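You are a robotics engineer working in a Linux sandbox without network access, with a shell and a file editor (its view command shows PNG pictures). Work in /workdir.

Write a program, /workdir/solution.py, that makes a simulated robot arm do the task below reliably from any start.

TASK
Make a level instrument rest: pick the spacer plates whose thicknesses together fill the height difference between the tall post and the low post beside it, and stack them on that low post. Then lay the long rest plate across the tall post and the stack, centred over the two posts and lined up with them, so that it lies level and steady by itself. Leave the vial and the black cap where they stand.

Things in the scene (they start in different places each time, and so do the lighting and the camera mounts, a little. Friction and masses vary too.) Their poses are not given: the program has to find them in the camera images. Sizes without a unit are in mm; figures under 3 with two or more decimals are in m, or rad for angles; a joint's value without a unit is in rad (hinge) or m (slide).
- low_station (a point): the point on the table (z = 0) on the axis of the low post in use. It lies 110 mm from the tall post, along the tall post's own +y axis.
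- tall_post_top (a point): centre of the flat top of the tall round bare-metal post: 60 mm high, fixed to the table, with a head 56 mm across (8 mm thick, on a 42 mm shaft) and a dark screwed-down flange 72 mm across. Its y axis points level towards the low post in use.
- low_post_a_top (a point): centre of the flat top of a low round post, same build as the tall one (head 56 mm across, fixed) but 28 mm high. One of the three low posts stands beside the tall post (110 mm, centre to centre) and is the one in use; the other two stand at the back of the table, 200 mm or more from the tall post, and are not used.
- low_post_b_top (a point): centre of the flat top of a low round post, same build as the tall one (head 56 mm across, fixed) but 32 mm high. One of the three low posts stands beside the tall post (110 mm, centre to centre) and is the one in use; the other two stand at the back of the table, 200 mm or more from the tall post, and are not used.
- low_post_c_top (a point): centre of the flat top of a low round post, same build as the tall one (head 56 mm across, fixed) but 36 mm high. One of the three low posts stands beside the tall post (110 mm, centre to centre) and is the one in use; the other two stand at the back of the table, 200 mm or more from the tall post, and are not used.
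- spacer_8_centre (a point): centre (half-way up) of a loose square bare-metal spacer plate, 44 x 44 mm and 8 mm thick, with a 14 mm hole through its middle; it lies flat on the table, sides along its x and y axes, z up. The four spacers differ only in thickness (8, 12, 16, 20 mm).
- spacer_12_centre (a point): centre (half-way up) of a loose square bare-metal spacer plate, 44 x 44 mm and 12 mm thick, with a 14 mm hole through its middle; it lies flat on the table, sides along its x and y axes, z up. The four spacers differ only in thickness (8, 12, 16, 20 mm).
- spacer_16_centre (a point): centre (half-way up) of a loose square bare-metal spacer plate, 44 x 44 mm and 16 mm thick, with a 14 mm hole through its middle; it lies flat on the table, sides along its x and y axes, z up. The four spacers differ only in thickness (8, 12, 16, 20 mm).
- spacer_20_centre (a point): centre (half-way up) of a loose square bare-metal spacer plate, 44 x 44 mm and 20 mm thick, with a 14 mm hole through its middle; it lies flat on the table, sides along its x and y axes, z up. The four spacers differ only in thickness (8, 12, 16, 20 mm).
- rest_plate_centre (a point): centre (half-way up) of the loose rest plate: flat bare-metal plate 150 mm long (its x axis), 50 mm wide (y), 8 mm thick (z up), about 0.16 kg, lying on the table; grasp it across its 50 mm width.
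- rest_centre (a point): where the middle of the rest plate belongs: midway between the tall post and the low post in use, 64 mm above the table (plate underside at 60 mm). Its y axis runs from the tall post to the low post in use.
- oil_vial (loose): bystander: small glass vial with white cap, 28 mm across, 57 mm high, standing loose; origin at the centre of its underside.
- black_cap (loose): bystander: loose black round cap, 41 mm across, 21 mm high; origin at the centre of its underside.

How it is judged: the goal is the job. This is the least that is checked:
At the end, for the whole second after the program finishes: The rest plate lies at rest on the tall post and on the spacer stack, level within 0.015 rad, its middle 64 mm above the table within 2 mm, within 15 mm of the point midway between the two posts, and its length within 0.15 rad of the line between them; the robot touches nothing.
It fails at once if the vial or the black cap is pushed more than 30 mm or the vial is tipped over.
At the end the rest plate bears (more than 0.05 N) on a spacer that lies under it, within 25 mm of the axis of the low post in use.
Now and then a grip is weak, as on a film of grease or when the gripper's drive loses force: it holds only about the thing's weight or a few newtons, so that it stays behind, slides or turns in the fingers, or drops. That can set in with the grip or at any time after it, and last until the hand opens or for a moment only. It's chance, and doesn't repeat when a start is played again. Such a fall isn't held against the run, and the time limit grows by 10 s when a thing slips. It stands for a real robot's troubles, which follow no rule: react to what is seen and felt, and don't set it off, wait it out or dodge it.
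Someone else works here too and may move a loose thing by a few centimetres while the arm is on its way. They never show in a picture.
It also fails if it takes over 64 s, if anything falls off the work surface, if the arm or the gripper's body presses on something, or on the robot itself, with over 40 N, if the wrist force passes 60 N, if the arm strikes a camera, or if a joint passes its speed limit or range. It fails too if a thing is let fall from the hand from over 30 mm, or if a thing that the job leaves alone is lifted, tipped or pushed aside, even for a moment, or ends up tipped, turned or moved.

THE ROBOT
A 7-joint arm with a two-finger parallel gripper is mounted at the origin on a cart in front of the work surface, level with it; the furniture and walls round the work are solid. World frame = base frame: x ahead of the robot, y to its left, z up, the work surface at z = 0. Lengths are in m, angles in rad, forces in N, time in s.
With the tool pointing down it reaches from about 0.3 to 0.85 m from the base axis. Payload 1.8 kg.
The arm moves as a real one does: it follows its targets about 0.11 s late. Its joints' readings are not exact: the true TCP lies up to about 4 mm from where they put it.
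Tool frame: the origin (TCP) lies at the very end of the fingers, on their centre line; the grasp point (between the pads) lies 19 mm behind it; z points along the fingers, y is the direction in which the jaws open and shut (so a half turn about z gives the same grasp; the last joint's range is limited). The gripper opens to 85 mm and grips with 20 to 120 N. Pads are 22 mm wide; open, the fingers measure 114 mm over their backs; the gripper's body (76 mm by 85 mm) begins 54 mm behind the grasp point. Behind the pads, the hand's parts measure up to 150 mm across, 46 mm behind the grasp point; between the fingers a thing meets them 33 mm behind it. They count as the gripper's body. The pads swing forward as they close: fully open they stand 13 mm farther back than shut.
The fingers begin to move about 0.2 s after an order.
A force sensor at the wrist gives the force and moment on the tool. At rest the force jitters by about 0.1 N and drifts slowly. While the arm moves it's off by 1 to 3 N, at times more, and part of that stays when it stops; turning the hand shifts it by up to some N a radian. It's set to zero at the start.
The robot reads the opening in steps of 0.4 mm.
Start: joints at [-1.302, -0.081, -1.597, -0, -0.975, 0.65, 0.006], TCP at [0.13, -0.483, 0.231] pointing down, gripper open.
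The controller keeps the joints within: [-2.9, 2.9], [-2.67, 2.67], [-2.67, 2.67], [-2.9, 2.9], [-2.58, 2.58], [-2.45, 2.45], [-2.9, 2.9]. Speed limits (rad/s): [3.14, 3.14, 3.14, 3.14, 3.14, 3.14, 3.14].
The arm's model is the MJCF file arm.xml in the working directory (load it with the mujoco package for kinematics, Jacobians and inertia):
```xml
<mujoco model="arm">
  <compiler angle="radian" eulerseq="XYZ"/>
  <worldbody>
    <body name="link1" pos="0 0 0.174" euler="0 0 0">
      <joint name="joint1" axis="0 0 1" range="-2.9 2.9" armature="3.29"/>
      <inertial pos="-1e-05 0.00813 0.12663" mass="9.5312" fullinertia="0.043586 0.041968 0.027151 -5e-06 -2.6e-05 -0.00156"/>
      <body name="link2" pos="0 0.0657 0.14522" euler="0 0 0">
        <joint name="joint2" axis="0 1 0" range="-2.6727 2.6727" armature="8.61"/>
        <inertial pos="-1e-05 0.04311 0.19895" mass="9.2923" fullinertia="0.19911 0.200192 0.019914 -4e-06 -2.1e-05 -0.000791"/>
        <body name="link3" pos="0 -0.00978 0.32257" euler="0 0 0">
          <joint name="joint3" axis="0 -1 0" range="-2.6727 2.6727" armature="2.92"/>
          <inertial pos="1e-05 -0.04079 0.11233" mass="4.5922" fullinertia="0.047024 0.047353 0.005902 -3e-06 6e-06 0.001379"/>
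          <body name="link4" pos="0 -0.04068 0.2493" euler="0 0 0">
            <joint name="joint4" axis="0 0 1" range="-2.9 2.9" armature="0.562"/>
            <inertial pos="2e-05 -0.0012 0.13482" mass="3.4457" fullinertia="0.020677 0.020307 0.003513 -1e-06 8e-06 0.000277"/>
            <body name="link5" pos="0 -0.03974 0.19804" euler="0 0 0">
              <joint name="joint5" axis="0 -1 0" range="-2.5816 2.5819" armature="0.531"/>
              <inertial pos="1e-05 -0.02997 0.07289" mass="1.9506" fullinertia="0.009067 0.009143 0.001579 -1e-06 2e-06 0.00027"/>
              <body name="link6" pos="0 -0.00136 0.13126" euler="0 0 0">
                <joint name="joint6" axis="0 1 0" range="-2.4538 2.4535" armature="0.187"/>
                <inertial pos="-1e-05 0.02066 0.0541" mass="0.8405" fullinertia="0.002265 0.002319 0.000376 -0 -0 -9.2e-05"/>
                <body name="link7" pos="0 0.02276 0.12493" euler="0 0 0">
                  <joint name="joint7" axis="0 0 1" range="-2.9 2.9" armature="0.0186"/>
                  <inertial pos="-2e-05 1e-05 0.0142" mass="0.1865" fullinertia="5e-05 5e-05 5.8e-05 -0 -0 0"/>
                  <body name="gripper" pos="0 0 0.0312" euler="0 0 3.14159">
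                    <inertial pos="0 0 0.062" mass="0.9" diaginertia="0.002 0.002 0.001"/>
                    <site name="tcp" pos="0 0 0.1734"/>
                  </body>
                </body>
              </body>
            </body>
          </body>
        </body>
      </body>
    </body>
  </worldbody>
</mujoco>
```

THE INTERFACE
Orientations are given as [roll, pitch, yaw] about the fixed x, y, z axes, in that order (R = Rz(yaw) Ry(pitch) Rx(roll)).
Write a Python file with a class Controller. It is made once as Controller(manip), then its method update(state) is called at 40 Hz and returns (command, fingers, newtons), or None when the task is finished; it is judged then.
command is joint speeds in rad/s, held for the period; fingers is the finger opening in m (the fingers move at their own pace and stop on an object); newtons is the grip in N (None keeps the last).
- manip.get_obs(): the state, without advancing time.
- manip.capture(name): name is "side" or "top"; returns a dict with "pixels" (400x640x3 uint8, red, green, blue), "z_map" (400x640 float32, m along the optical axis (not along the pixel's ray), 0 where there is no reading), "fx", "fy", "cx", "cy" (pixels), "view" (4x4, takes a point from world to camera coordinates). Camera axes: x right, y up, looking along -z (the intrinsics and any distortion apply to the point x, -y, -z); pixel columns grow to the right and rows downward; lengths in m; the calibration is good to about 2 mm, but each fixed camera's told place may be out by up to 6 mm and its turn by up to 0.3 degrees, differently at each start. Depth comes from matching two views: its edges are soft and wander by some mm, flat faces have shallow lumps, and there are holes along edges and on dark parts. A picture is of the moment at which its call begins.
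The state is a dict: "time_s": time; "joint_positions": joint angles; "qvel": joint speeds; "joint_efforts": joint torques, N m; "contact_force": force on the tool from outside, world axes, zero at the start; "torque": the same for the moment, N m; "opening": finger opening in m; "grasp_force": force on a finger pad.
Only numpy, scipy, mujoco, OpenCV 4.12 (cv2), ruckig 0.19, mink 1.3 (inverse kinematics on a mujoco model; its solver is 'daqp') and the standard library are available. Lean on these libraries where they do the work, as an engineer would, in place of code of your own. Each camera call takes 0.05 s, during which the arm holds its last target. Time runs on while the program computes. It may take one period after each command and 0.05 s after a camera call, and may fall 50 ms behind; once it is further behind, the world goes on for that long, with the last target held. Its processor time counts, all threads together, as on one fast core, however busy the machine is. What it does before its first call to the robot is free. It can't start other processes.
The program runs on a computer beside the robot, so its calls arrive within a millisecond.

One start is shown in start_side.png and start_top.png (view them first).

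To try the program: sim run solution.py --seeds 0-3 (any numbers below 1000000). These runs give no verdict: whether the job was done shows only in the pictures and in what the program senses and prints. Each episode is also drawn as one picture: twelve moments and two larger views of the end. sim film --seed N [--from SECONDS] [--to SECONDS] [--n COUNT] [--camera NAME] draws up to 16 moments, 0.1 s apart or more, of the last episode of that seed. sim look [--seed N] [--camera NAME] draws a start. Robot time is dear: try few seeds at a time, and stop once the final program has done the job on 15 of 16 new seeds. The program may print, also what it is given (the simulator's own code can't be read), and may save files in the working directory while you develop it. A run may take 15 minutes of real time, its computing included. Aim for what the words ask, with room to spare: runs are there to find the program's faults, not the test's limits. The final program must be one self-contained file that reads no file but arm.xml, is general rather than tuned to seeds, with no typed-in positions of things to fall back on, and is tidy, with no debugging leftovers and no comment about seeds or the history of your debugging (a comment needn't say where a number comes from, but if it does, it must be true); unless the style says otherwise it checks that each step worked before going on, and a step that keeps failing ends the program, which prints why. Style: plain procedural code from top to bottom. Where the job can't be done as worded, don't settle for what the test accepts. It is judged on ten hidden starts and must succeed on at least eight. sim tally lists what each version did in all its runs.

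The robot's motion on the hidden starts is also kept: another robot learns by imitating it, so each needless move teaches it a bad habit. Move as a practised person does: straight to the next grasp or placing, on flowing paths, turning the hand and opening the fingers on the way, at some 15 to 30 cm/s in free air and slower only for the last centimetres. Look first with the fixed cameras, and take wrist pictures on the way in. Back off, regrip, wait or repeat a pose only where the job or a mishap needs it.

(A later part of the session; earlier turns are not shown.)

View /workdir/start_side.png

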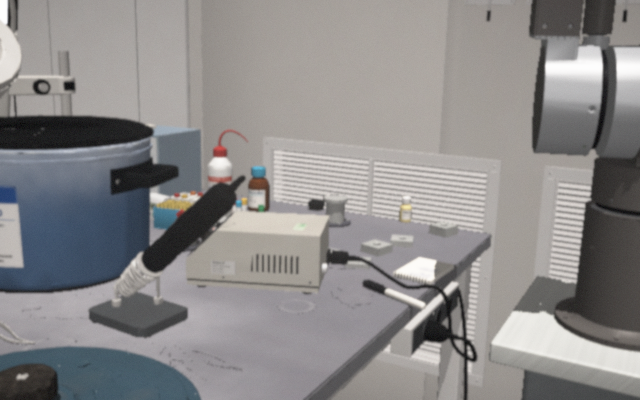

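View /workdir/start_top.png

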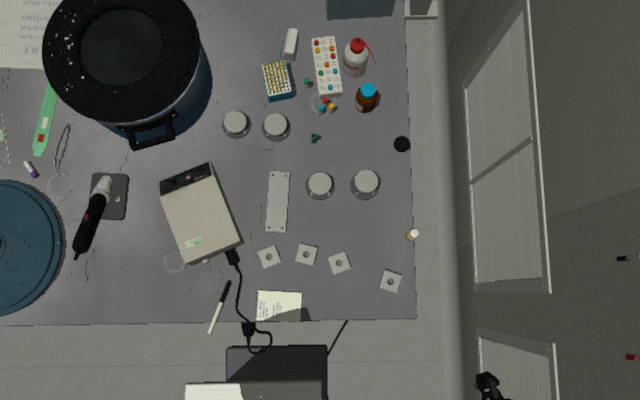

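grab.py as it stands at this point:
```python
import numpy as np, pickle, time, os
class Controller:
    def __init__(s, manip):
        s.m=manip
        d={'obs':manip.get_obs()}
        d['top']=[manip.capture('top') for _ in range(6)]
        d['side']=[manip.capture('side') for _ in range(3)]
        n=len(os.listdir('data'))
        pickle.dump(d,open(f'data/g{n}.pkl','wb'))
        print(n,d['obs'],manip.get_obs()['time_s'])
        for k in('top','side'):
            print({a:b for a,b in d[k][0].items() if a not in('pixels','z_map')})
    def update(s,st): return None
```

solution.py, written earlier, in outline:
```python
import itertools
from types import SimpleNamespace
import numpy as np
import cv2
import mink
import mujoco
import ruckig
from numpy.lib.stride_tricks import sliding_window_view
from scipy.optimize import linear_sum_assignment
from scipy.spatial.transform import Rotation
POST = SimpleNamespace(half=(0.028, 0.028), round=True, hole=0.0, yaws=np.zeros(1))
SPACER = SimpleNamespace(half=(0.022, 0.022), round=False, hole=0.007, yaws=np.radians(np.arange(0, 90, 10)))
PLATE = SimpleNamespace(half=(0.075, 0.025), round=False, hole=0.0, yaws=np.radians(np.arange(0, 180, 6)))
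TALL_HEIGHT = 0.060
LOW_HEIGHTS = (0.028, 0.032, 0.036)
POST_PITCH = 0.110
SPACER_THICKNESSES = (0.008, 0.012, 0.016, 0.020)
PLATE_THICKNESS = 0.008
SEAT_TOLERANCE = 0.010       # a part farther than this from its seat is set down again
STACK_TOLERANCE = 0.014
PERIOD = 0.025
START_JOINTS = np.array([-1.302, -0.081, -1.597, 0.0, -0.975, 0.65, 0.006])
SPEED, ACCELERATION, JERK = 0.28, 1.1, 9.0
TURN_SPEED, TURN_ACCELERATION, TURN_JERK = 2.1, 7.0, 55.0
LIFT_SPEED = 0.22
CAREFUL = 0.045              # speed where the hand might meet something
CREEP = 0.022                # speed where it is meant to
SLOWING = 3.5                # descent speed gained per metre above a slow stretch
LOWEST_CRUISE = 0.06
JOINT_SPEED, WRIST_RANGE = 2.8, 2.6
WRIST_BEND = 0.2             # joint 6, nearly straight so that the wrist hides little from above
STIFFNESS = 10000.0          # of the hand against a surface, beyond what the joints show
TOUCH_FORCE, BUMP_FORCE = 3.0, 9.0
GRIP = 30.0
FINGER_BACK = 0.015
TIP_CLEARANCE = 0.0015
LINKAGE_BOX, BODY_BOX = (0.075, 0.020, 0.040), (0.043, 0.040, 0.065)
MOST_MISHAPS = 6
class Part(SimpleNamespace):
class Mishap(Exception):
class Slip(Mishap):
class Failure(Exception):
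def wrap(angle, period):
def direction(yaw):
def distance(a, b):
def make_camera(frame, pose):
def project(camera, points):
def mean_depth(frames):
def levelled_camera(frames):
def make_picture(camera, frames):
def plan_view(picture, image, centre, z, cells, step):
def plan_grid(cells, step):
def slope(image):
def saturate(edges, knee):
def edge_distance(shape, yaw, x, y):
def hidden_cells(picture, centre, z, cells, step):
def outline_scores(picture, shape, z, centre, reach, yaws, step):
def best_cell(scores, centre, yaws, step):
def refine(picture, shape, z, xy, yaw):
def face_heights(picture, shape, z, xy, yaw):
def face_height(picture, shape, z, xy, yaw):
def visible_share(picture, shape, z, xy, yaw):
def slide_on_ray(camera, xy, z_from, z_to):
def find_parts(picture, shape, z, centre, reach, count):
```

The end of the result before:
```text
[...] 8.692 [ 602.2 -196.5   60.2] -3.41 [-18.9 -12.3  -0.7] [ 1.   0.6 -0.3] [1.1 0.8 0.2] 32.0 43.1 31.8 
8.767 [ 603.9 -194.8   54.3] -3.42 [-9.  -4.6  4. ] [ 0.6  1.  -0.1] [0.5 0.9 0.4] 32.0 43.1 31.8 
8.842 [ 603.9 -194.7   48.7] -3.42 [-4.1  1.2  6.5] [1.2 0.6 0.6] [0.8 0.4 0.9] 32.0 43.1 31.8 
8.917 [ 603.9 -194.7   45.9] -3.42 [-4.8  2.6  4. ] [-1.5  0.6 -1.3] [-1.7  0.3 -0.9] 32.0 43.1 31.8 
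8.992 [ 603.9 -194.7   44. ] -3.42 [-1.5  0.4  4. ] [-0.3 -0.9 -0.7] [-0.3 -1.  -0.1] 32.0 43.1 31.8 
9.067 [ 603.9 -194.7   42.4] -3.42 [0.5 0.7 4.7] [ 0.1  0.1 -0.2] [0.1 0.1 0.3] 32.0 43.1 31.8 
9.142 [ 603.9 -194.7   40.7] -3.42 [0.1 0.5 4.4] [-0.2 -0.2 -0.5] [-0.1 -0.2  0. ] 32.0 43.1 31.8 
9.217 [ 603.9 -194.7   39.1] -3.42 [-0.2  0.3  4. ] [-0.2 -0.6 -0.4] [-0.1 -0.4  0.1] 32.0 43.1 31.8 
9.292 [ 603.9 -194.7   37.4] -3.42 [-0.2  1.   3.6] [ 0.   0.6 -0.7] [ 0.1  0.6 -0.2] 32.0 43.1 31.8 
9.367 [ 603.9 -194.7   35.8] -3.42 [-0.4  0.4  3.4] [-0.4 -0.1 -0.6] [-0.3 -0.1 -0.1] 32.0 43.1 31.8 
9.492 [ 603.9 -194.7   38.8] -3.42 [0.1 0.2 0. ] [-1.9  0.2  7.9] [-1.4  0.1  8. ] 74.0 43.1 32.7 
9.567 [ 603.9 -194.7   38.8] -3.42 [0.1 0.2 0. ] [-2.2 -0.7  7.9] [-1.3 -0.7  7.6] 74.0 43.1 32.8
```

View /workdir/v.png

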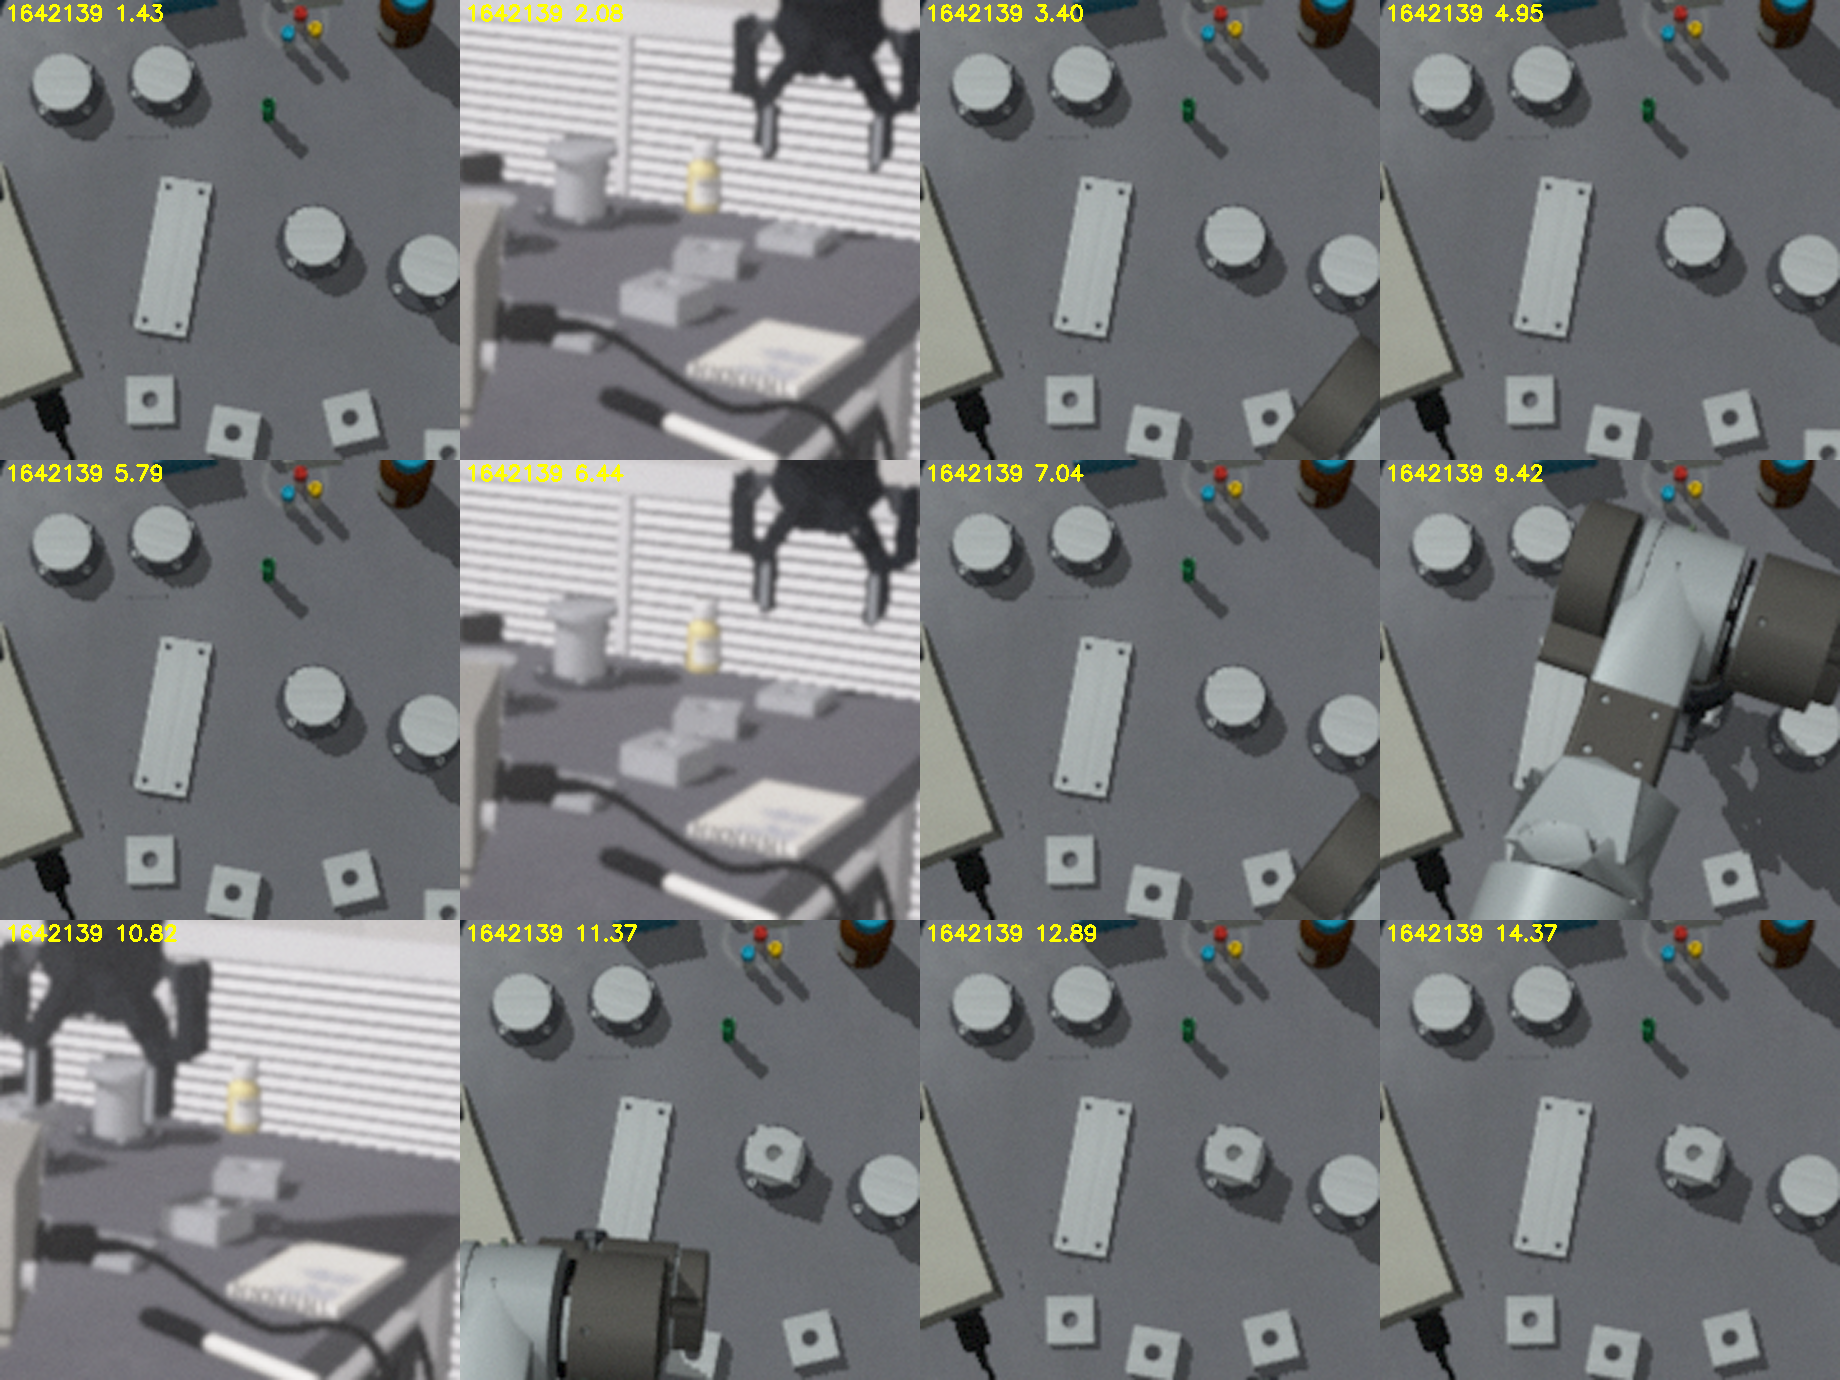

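```bash
cd /workdir; cat > grab.py <<'E'
import numpy as np, pickle
class Controller:
    def __init__(s, manip):
        d={'top':[manip.capture('top') for _ in range(8)],'side':[manip.capture('side') for _ in range(4)]}
        pickle.dump(d,open('data/h%d.pkl'%int(abs(d['top'][0]['view'][0,3])*1e7),'wb'))
    def update(s,st): return None
E
sim run grab.py --seeds 100-115 | tail -1; python - <<'E'
import pickle,glob,os
for f in glob.glob('rec/*.pkl'):
    try: log,pics=pickle.load(open(f,'rb'))
    except Exception: os.remove(f); continue
    pickle.dump({'top':[p[2] for p in pics[:6]],'side':[p[2] for p in pics[6:8]]},open('data/r'+os.path.basename(f),'wb'))
E
cat > idv.py <<'E'
import pickle,glob,sys,numpy as np,cv2,itertools,solution as S
def prep(f):
    d=pickle.load(open(f,'rb')); top=S.make_picture(S.levelled_camera(d['top'][:6]),d['top'][:6])
    side=S.make_picture(S.make_camera(d['side'][0],np.linalg.inv(d['side'][0]['view'])),d['side'][:2])
    tall,low,lh=S.find_posts(top); mid=(tall.xy+low.xy)/2
    sp=sorted(S.find_parts(top,S.SPACER,.014,mid,.32,4),key=lambda s:-s.xy[1])
    return d,top,side,tall,low,lh,sp
if __name__=='__main__':
  ims=[]
  for n,f in enumerate(sorted(glob.glob('data/*.pkl'))):
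    d,top,side,tall,low,lh,sp=prep(f); parts=S.identify_spacers(top,side,sp)
    print(n,f,[int(p.thickness*1e3) for p in parts],[round(s.top*1e3,1) for s in sp],'low %.1f %d'%(low.top*1e3,lh*1e3),round(min(s.score for s in sp),2))
    u,v=S.project(side.camera,[*np.mean([s.xy for s in sp],0),.007]).astype(int)
    im=np.mean([c['pixels'] for c in d['side']],0).astype(np.uint8)[v-30:v+34,u-64:u+64,::-1]; K=5
    im=cv2.resize(im,None,fx=K,fy=K,interpolation=cv2.INTER_CUBIC)
    for p in parts:
        for i in range(4):
            c=p.xy+.0311*S.direction(p.yaw+np.pi/4+i*np.pi/2)
            for z,col in((p.thickness,(0,0,255)),(0,(0,255,0))):
                if z==0 and (c-p.xy)@(side.camera.origin[:2]-p.xy)<-.015: continue
                q=(S.project(side.camera,[*c,z])-[u-64,v-30]+.5)*K-.5; cv2.circle(im,(int(q[0]),int(q[1])),1,col,-1)
    cv2.putText(im,'%d %s'%(n,[int(p.thickness*1e3) for p in parts]),(5,20),0,.7,(0,255,255),2); ims.append(im)
  while len(ims)%15: ims.append(ims[0]*0)
  for k in range(0,len(ims),15): cv2.imwrite('id%d.png'%(k//15),np.vstack([np.hstack(ims[i:i+3]) for i in range(k,k+15,3)]))
E
python idv.py
```

View /workdir/id0.png

View /workdir/id1.png

```text
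16 run
0 data/g0.pkl [16, 20, 12, 8] [16.8, 18.4, 8.9, 7.4] low 31.9 32 0.96
1 data/g1.pkl [8, 20, 16, 12] [6.9, 17.4, 15.1, 10.3] low 32.2 32 0.94
2 data/g2.pkl [20, 12, 8, 16] [19.5, 10.0, 7.2, 15.3] low 28.8 28 0.95
3 data/g3.pkl [20, 8, 12, 16] [14.7, 9.2, 11.6, 13.6] low 35.8 36 0.95
4 data/h1202622.pkl [12, 8, 20, 16] [12.6, 7.8, 18.5, 15.9] low 33.2 32 0.96
5 data/h1234982.pkl [16, 8, 20, 12] [12.1, 8.7, 17.0, 12.7] low 30.9 32 0.95
6 data/h1302637.pkl [8, 12, 20, 16] [8.4, 11.4, 20.3, 14.6] low 29.8 28 0.95
7 data/h1360407.pkl [20, 12, 16, 8] [17.7, 11.1, 13.5, 7.2] low 35.4 36 0.95
8 data/h1453275.pkl [12, 16, 8, 20] [10.7, 14.8, 6.8, 18.6] low 26.6 28 0.95
9 data/h1481196.pkl [16, 12, 8, 20] [13.9, 10.0, 7.1, 17.4] low 26.5 28 0.96
10 data/h1557071.pkl [12, 20, 8, 16] [10.6, 16.5, 9.0, 14.2] low 32.1 32 0.92
11 data/h1647114.pkl [8, 16, 20, 12] [7.6, 16.0, 16.2, 12.4] low 34.6 36 0.94
12 data/h1669497.pkl [20, 12, 8, 16] [17.8, 10.8, 5.3, 13.3] low 32.8 32 0.96
13 data/h1692675.pkl [20, 8, 16, 12] [15.4, 5.8, 12.5, 11.6] low 32.4 32 0.96
14 data/h1780005.pkl [20, 12, 8, 16] [18.9, 11.1, 5.6, 15.4] low 29.4 28 0.97
15 data/h1782921.pkl [16, 8, 12, 20] [14.5, 6.6, 9.4, 19.7] low 26.1 28 0.96
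16 data/h1838107.pkl [12, 20, 16, 8] [11.3, 17.3, 13.2, 6.7] low 32.2 32 0.95
17 data/h1845999.pkl [12, 16, 20, 8] [9.8, 13.9, 17.0, 5.1] low 35.6 36 0.97
18 data/h1945286.pkl [12, 20, 16, 8] [11.3, 18.5, 12.1, 4.7] low 32.1 36 0.95
19 data/h1971395.pkl [20, 12, 8, 16] [16.9, 10.3, 5.2, 14.7] low 26.4 28 0.88
20 data/r1414837.pkl [8, 20, 12, 16] [7.3, 17.2, 9.8, 15.9] low 27.6 28 0.96
21 data/r1509047.pkl [8, 12, 16, 20] [4.5, 11.7, 13.6, 17.7] low 27.3 28 0.95
22 data/r1523464.pkl [16, 12, 20, 8] [14.1, 11.8, 17.2, 6.4] low 36.4 36 0.95
23 data/r1550262.pkl [12, 8, 16, 20] [12.8, 7.3, 14.2, 18.0] low 26.4 28 0.96
24 data/r1642139.pkl [8, 20, 12, 16] [6.4, 18.3, 12.5, 11.7] low 33.8 36 0.97
25 data/r1647435.pkl [20, 8, 12, 16] [18.5, 6.7, 10.1, 13.9] low 33.7 36 0.94
26 data/r1757763.pkl [12, 8, 20, 16] [10.2, 7.7, 17.7, 13.4] low 27.3 28 0.94
27 data/r1806205.pkl [8, 16, 12, 20] [7.3, 16.3, 7.9, 16.6] low 27.0 28 0.97
28 data/r1836676.pkl [8, 12, 20, 16] [7.8, 9.9, 18.4, 13.1] low 34.5 36 0.96
```

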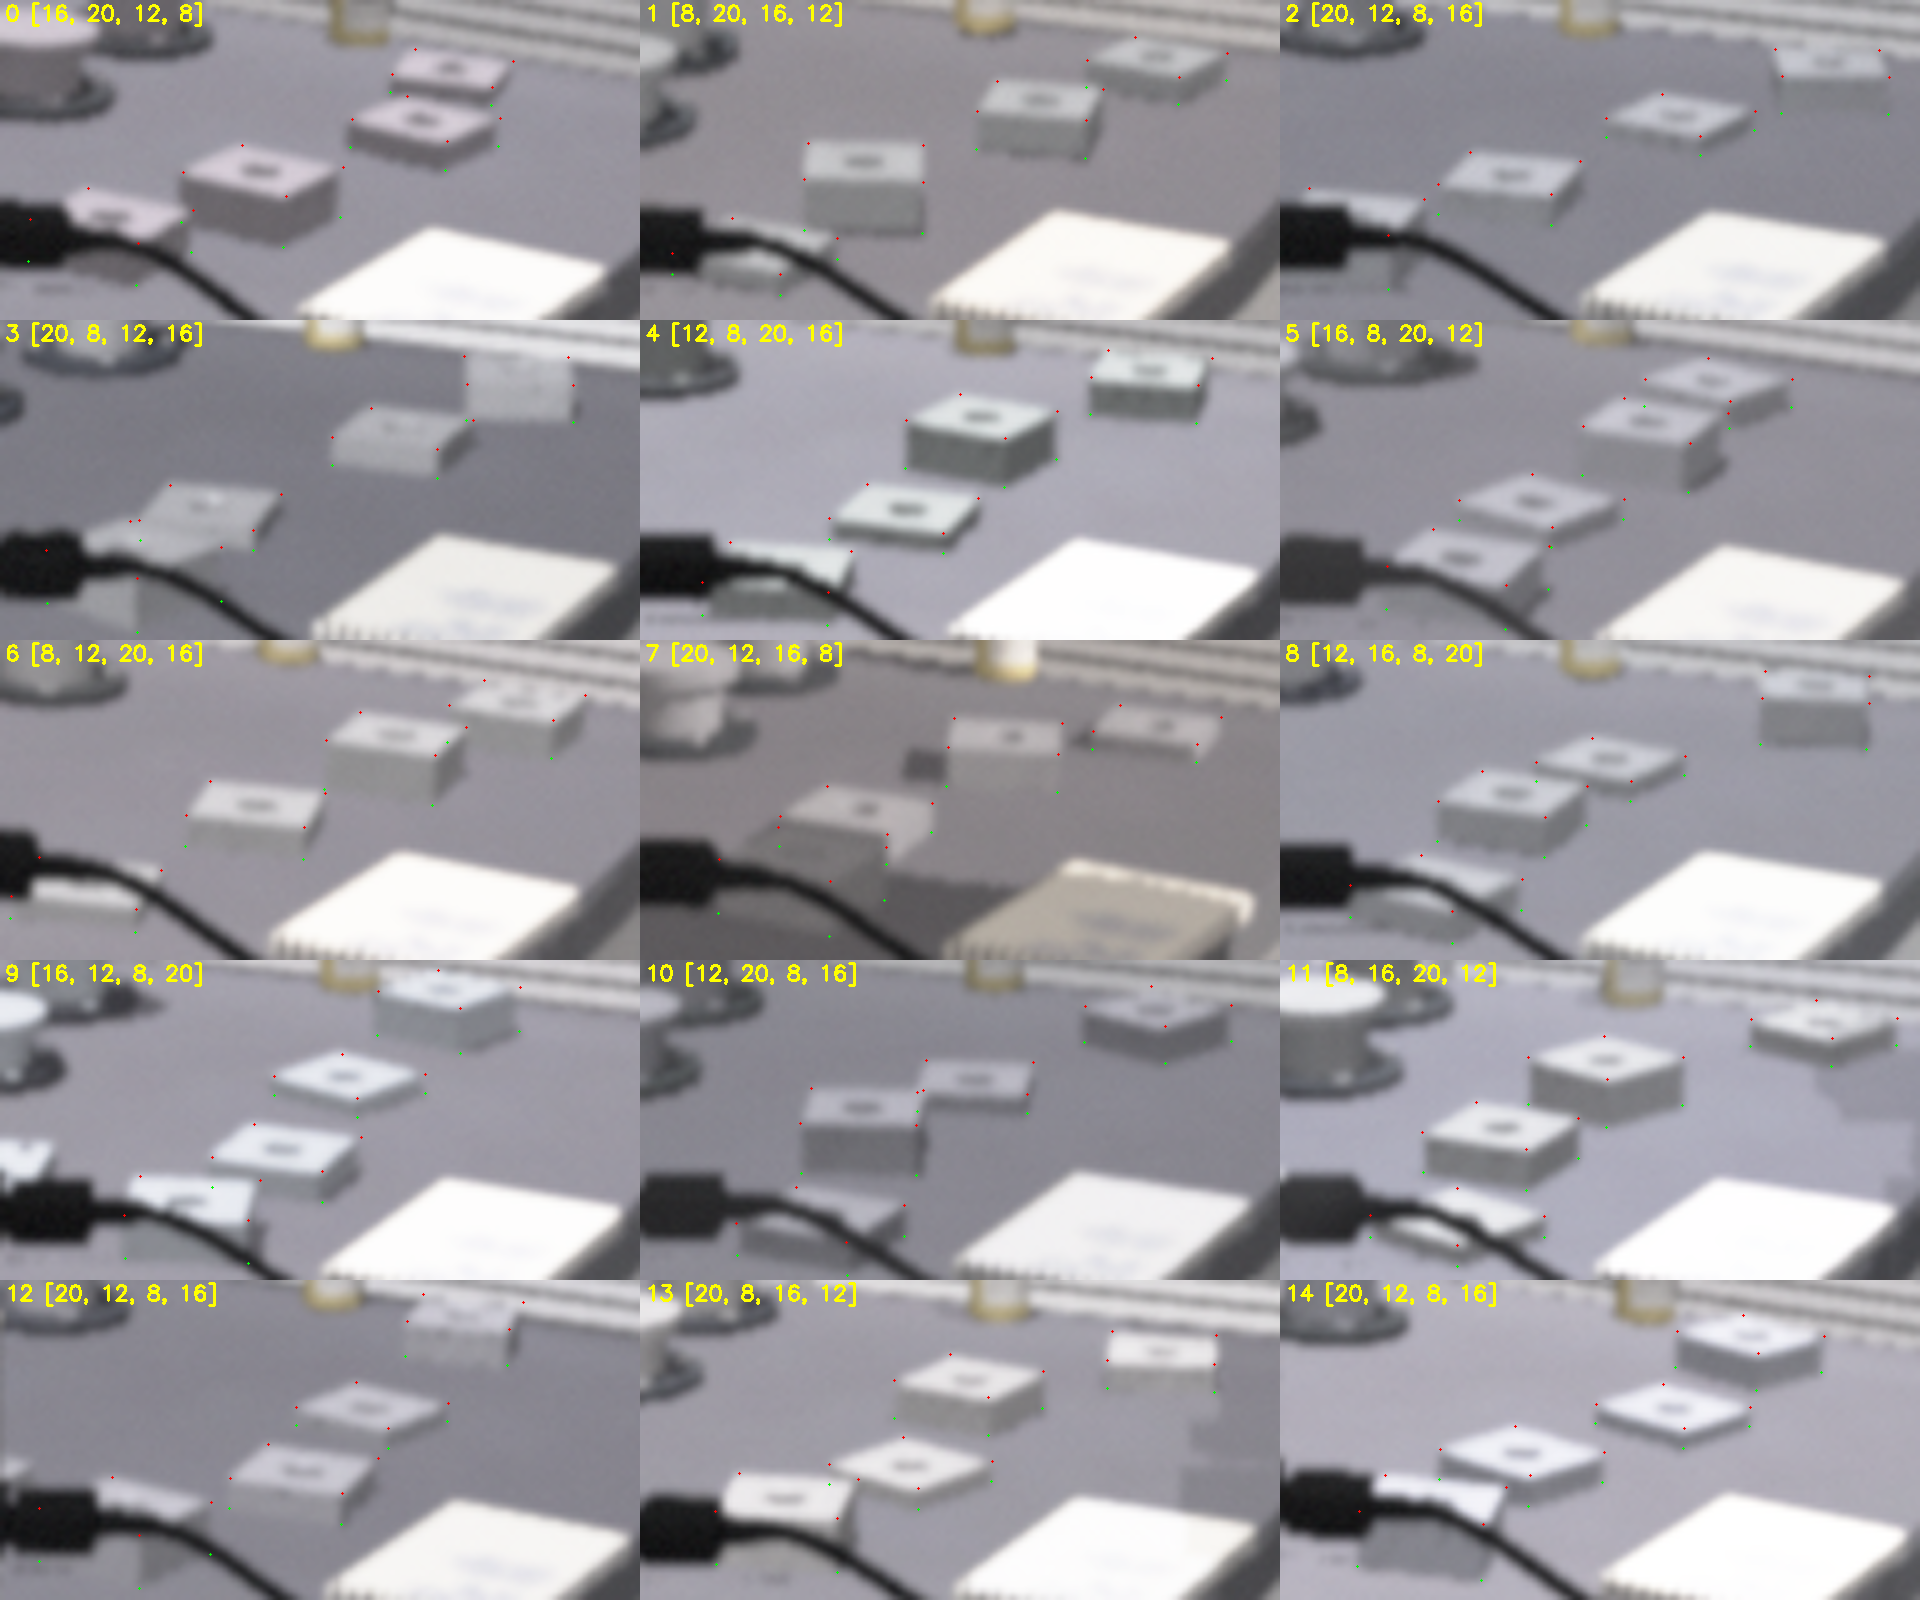

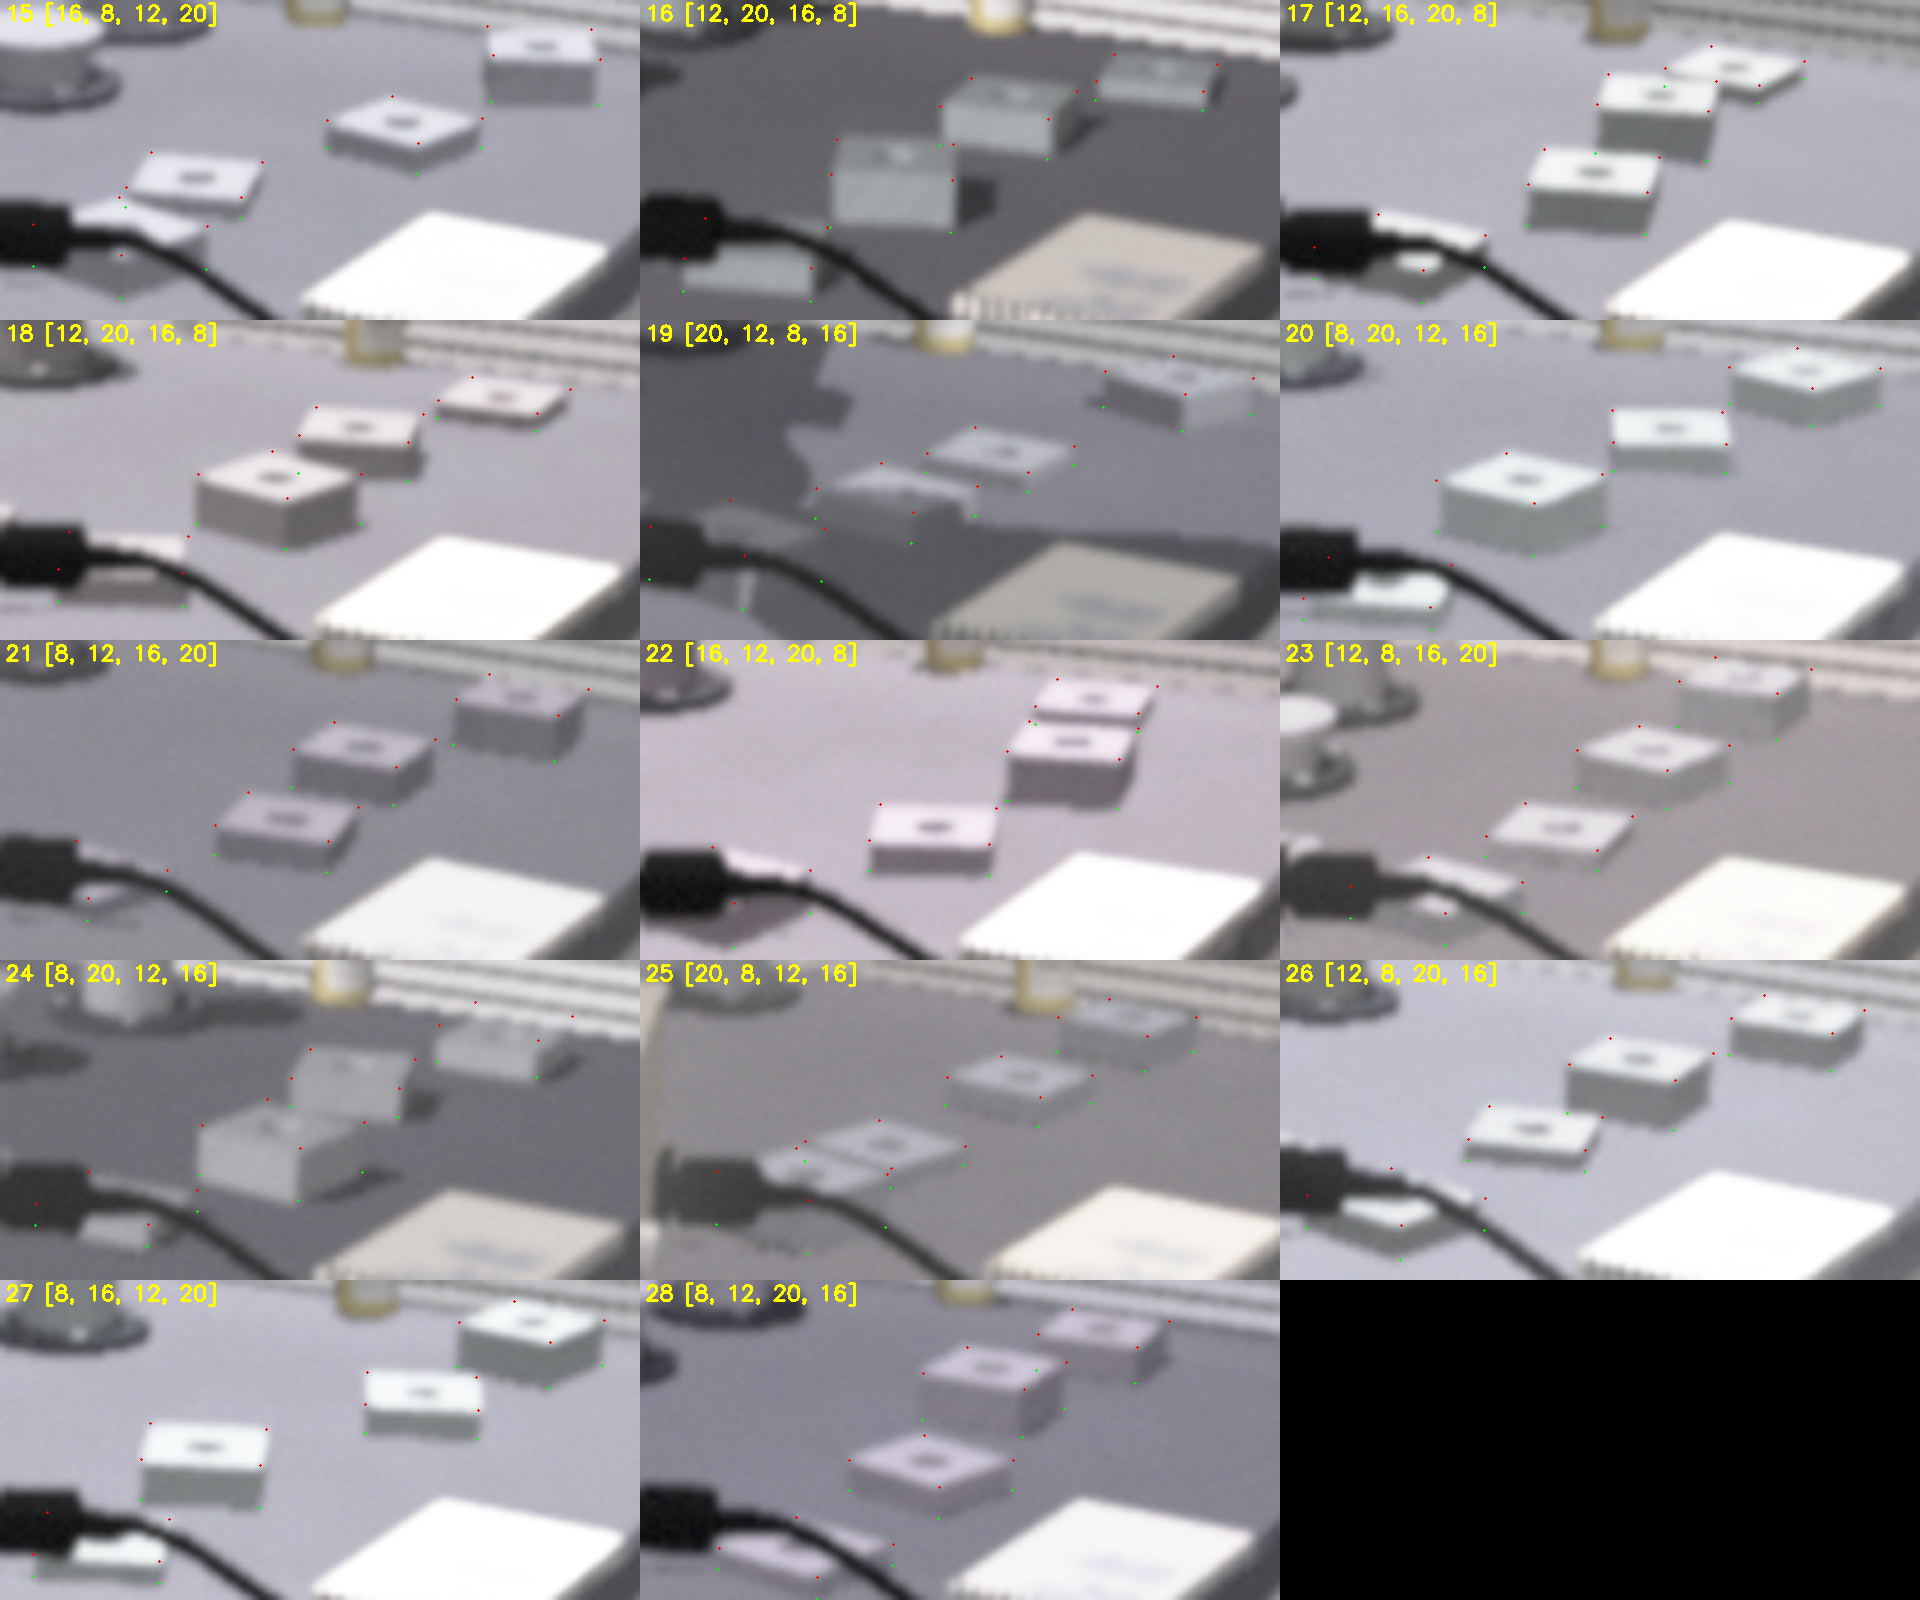

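```bash
cd /workdir; cat > id2.py <<'E'
from idv import *
np.set_printoptions(precision=2,suppress=True,linewidth=200)
D=[];
for n,f in enumerate(sorted(glob.glob('data/*.pkl'))):
    d,top,side,tall,low,lh,sp=prep(f); m=side.camera.matrix.copy(); parts=S.identify_spacers(top,side,sp)
    lab=[p.thickness for p in parts] if n!=24 else [.008,.02,.016,.012]
    posts=[p for p in S.find_parts(top,S.POST,.04,np.array([.55,0]),.45,6) if p.score>.6 and p.top<.045]; posts.sort(key=lambda p:S.distance(p.xy,tall.xy))
    side.shifted=side.camera.matrix.copy(); side.camera.matrix=m
    D.append((top,side,sp,lab,posts,tall))
pickle.dump(D,open('lab.pk','wb'))
X=[];Y=[]
bins=[-.02,-.005,-.002,.001,.004,.008,.012,.016,.022,.03]
def feats(top,sh,s):
    x,y=S.plan_grid(40,.002); h=S.plan_view(top,top.height,s.xy,s.top,40,.002); e=S.edge_distance(sh,s.yaw,x,y); r=np.hypot(x,y)
    hole=(r<.012)&(e>-.002) if sh.hole else r<0
    return [h[e<-.004].mean(),np.median(h[e<-.004]),np.percentile(h[e<-.002],75)]+[np.median(h[(e>a)&(e<=b)&~hole]) for a,b in zip(bins[2:],bins[3:])]
for top,side,sp,lab,posts,tall in D:
    for s,t in zip(sp,lab): X.append(feats(top,S.SPACER,s)); Y.append(t)
X=np.array(X)*1e3;Y=np.array(Y)*1e3
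def ev(name,z,Y):
    p=np.polyfit(Y,z,1); print(name,p,'sigma %.2f'%((z-np.polyval(p,Y)).std()/p[0]))
for i in range(3): ev(i,X[:,i],Y)
for k in range(5,10):
    for w in(.5,1): ev((k,w),X[:,2]-w*X[:,k],Y)
ev('mix',X[:,2]-.8*X[:,6:9].mean(1),Y)
X=np.array([[feats(top,S.POST,p) for p in posts] for top,_,_,_,posts,_ in D])*1e3
for w in (0,.5,.8):
    z=X[:,:,1]-w*X[:,:,8:10].mean(2); srt=np.sort(z,1); print(w,(srt-[28,32,36]).mean(0),(srt-[28,32,36]).std(0),np.sort(np.diff(srt,axis=1).min(1))[:6], z[18])
E
python id2.py
```

```text
0 [ 0.88 -0.11] sigma 1.31
1 [ 0.9  -0.15] sigma 1.34
2 [0.9  0.51] sigma 1.36
(5, 0.5) [0.85 0.57] sigma 1.22
(5, 1) [0.8  0.64] sigma 1.21
(6, 0.5) [0.88 0.67] sigma 1.26
(6, 1) [0.86 0.84] sigma 1.26
(7, 0.5) [0.89 0.67] sigma 1.30
(7, 1) [0.88 0.84] sigma 1.34
(8, 0.5) [0.89 0.65] sigma 1.35
(8, 1) [0.88 0.79] sigma 1.44
(9, 0.5) [0.89 0.56] sigma 1.41
(9, 1) [0.89 0.61] sigma 1.53
mix [0.88 0.76] sigma 1.31
0 [-0.66 -0.84 -1.24] [1.11 1.11 1.13] [0.47 0.79 1.37 1.8  1.87 1.94] [31.65 27.45 29.32]
0.5 [-0.65 -0.76 -1.35] [1.02 1.08 1.14] [0.12 0.34 1.29 1.33 1.71 1.75] [32.1  27.08 29.62]
0.8 [-0.66 -0.72 -1.39] [1.01 1.06 1.16] [0.1  0.89 0.9  1.01 1.51 1.61] [32.38 26.86 29.79]
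```

```bash
cd /workdir; cat > id3.py <<'E'
from idv import *
from numpy.lib.stride_tricks import sliding_window_view
from solution import project,direction,SPACER
np.set_printoptions(precision=1,suppress=True,linewidth=220)
D=pickle.load(open('lab.pk','rb')); TH=S.SPACER_THICKNESSES
def edges_of(p,knee,maskbg):
    e=S.saturate(S.slope(p.shade),knee); e[cv2.erode(p.shade,np.ones((5,5)))<np.median(p.shade)-1.1]=0
    if maskbg:
        bg=(p.height<-.012)|(p.height>.2)
        bg=cv2.morphologyEx(bg.astype(np.uint8),cv2.MORPH_OPEN,np.ones((5,5)))
        e[cv2.dilate(bg,np.ones((maskbg,maskbg)))>0]=0
    return e
def box(edges,camera,xy,yaw,t,span,nearabs,hole,vert):
    centre=project(camera,[*xy,0]); cols,rows=2*(span+24),2*(span+24)
    crop=np.array([[.5,0,centre[0]-cols/2],[0,.5,centre[1]-rows/2]])
    fine=cv2.warpAffine(edges,crop,(2*cols+1,2*rows+1),flags=cv2.INTER_CUBIC|cv2.WARP_INVERSE_MAP)
    W=sliding_window_view(fine,(4*span+1,4*span+1),axis=(0,1))
    def seg(a,b,n=12):
        s,e=project(camera,[a,b])-centre; P=np.linspace(s,e,n); P=P[2:-2] if n>4 else (P[1:]+P[:-1])/2
        col,row=np.rint(2*(P+24)).astype(int).T; al=W[row,col].mean(0); return al[0]*(e-s)[1]-al[1]*(e-s)[0]
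    C=[xy+.0311*direction(yaw+np.pi/4+i*np.pi/2) for i in range(5)]; sc=0
    for a,b in zip(C,C[1:]):
        facing=((a+b)/2-xy)@(camera.origin[:2]-xy)>0
        m=seg([*a,t],[*b,t])
        if facing: sc=sc+(np.maximum(m,-nearabs*m) if nearabs else m)+abs(seg([*a,0],[*b,0]))
        else: sc=sc+m
    if hole:
        H=[[*(xy+.007*direction(-i*np.pi/4)),t] for i in range(9)]
        m=sum(seg(a,b,2) for a,b in zip(H,H[1:])); sc=sc+hole*abs(m)
    return sc
for cfg in [(.08,0,0,0),(.08,0,1,0),(.08,3,0,0),(.08,3,1,0),(.04,3,1,0),(.04,5,1,0),(.04,3,1,1),(.08,3,1,1),(.04,5,1,1),(.04,0,1,1),(.025,3,1,1),(.04,3,.5,1)]:
    M=[];Mc=[]
    for top,side,sp,lab,posts,tall in D:
        e=edges_of(side,cfg[0],cfg[1])
        E=[[box(e,side.camera,S.slide_on_ray(top.camera,s.xy,s.top,t),s.yaw,t,10,cfg[2],cfg[3],0)/5 for t in TH] for s in sp]
        T={o:sum(E[i][k] for i,k in enumerate(o)).max() for o in itertools.permutations(range(4))}
        U={o:T[o]-.5*sum(((s.top-.9*TH[k])/.0012)**2 for s,k in zip(sp,o)) for o in T}
        o=tuple(TH.index(t) for t in lab)
        M.append(T[o]-max(v for k,v in T.items() if k!=o)); Mc.append(U[o]-max(v for k,v in U.items() if k!=o))
    print(cfg,np.sort(M)[:6],np.argsort(M)[:6],'med %.1f'%np.median(M),'| comb',np.sort(Mc)[:5],np.argsort(Mc)[:5])
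E
python id3.py
```

```text
(0.08, 0, 0, 0) [-4.  -0.5  0.8  3.4  3.7  4.6] [24 16  3 21 18 12] med 8.1 | comb [-2.   5.7  5.8  5.9 10.6] [24 18  3 16 23]
(0.08, 0, 1, 0) [-2.6  0.7  1.7  2.3  2.8  3.4] [24  3  7 10  6 16] med 7.2 | comb [-0.6  5.8  9.2  9.4 10. ] [24  3 16 27 18]
(0.08, 3, 0, 0) [-0.7 -0.3  1.2  3.   3.7  3.8] [24 16  3 21 18  4] med 5.9 | comb [4.4 5.7 5.9 6.3 8. ] [24 18 16  3 27]
(0.08, 3, 1, 0) [-0.8  0.7  1.1  1.2  1.7  2.2] [11 26  4  3 10 24] med 5.1 | comb [5.6 6.  6.2 8.7 9.2] [27 24  3 26 16]
(0.04, 3, 1, 0) [-1.2  0.5  1.3  1.5  1.8  2. ] [11 26  4 10  3 24] med 5.0 | comb [5.6 6.3 6.8 8.5 9.5] [27 24  3 26  4]
(0.04, 5, 1, 0) [-2.   0.5  0.5  0.9  1.   2.3] [11 10  1 26  4  3] med 4.5 | comb [5.3 6.  7.3 9.  9. ] [27 24  3 26  1]
(0.04, 3, 1, 1) [-1.5 -0.8  0.9  1.1  1.4  2.5] [26 11  3 19  4  1] med 5.6 | comb [6.  6.3 6.5 7.3 9.6] [ 3 27 26 24  4]
(0.08, 3, 1, 1) [-1.2 -0.7  0.5  1.1  1.9  2.7] [26 11  3  4 19 10] med 5.4 | comb [5.6 6.2 6.5 6.9 9.4] [ 3 27 24 26  4]
(0.04, 5, 1, 1) [-3.  -2.3  0.1  0.4  1.2  1.4] [26 11  1  4 19 10] med 5.1 | comb [5.  5.3 6.5 7.4 8.6] [26 27  3 24  1]
(0.04, 0, 1, 1) [-2.8  0.7  3.8  4.1  4.3  5.1] [24  3 26  7 10 21] med 8.6 | comb [-0.8  5.7 11.1 11.3 11.4] [24  3 18 16 26]
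(0.025, 3, 1, 1) [-1.8 -0.7  0.5  1.2  1.7  2.1] [26 11 19  4  3  1] med 5.2 | comb [6.  6.2 6.7 7.9 9.4] [27 26  3 24  4]
(0.04, 3, 0.5, 1) [-0.2  0.8  0.9  1.1  2.3  2.6] [26 11  3 19  4 24] med 5.6 | comb [6.  6.5 7.  7.8 8.9] [ 3 24 27 26 16]
```

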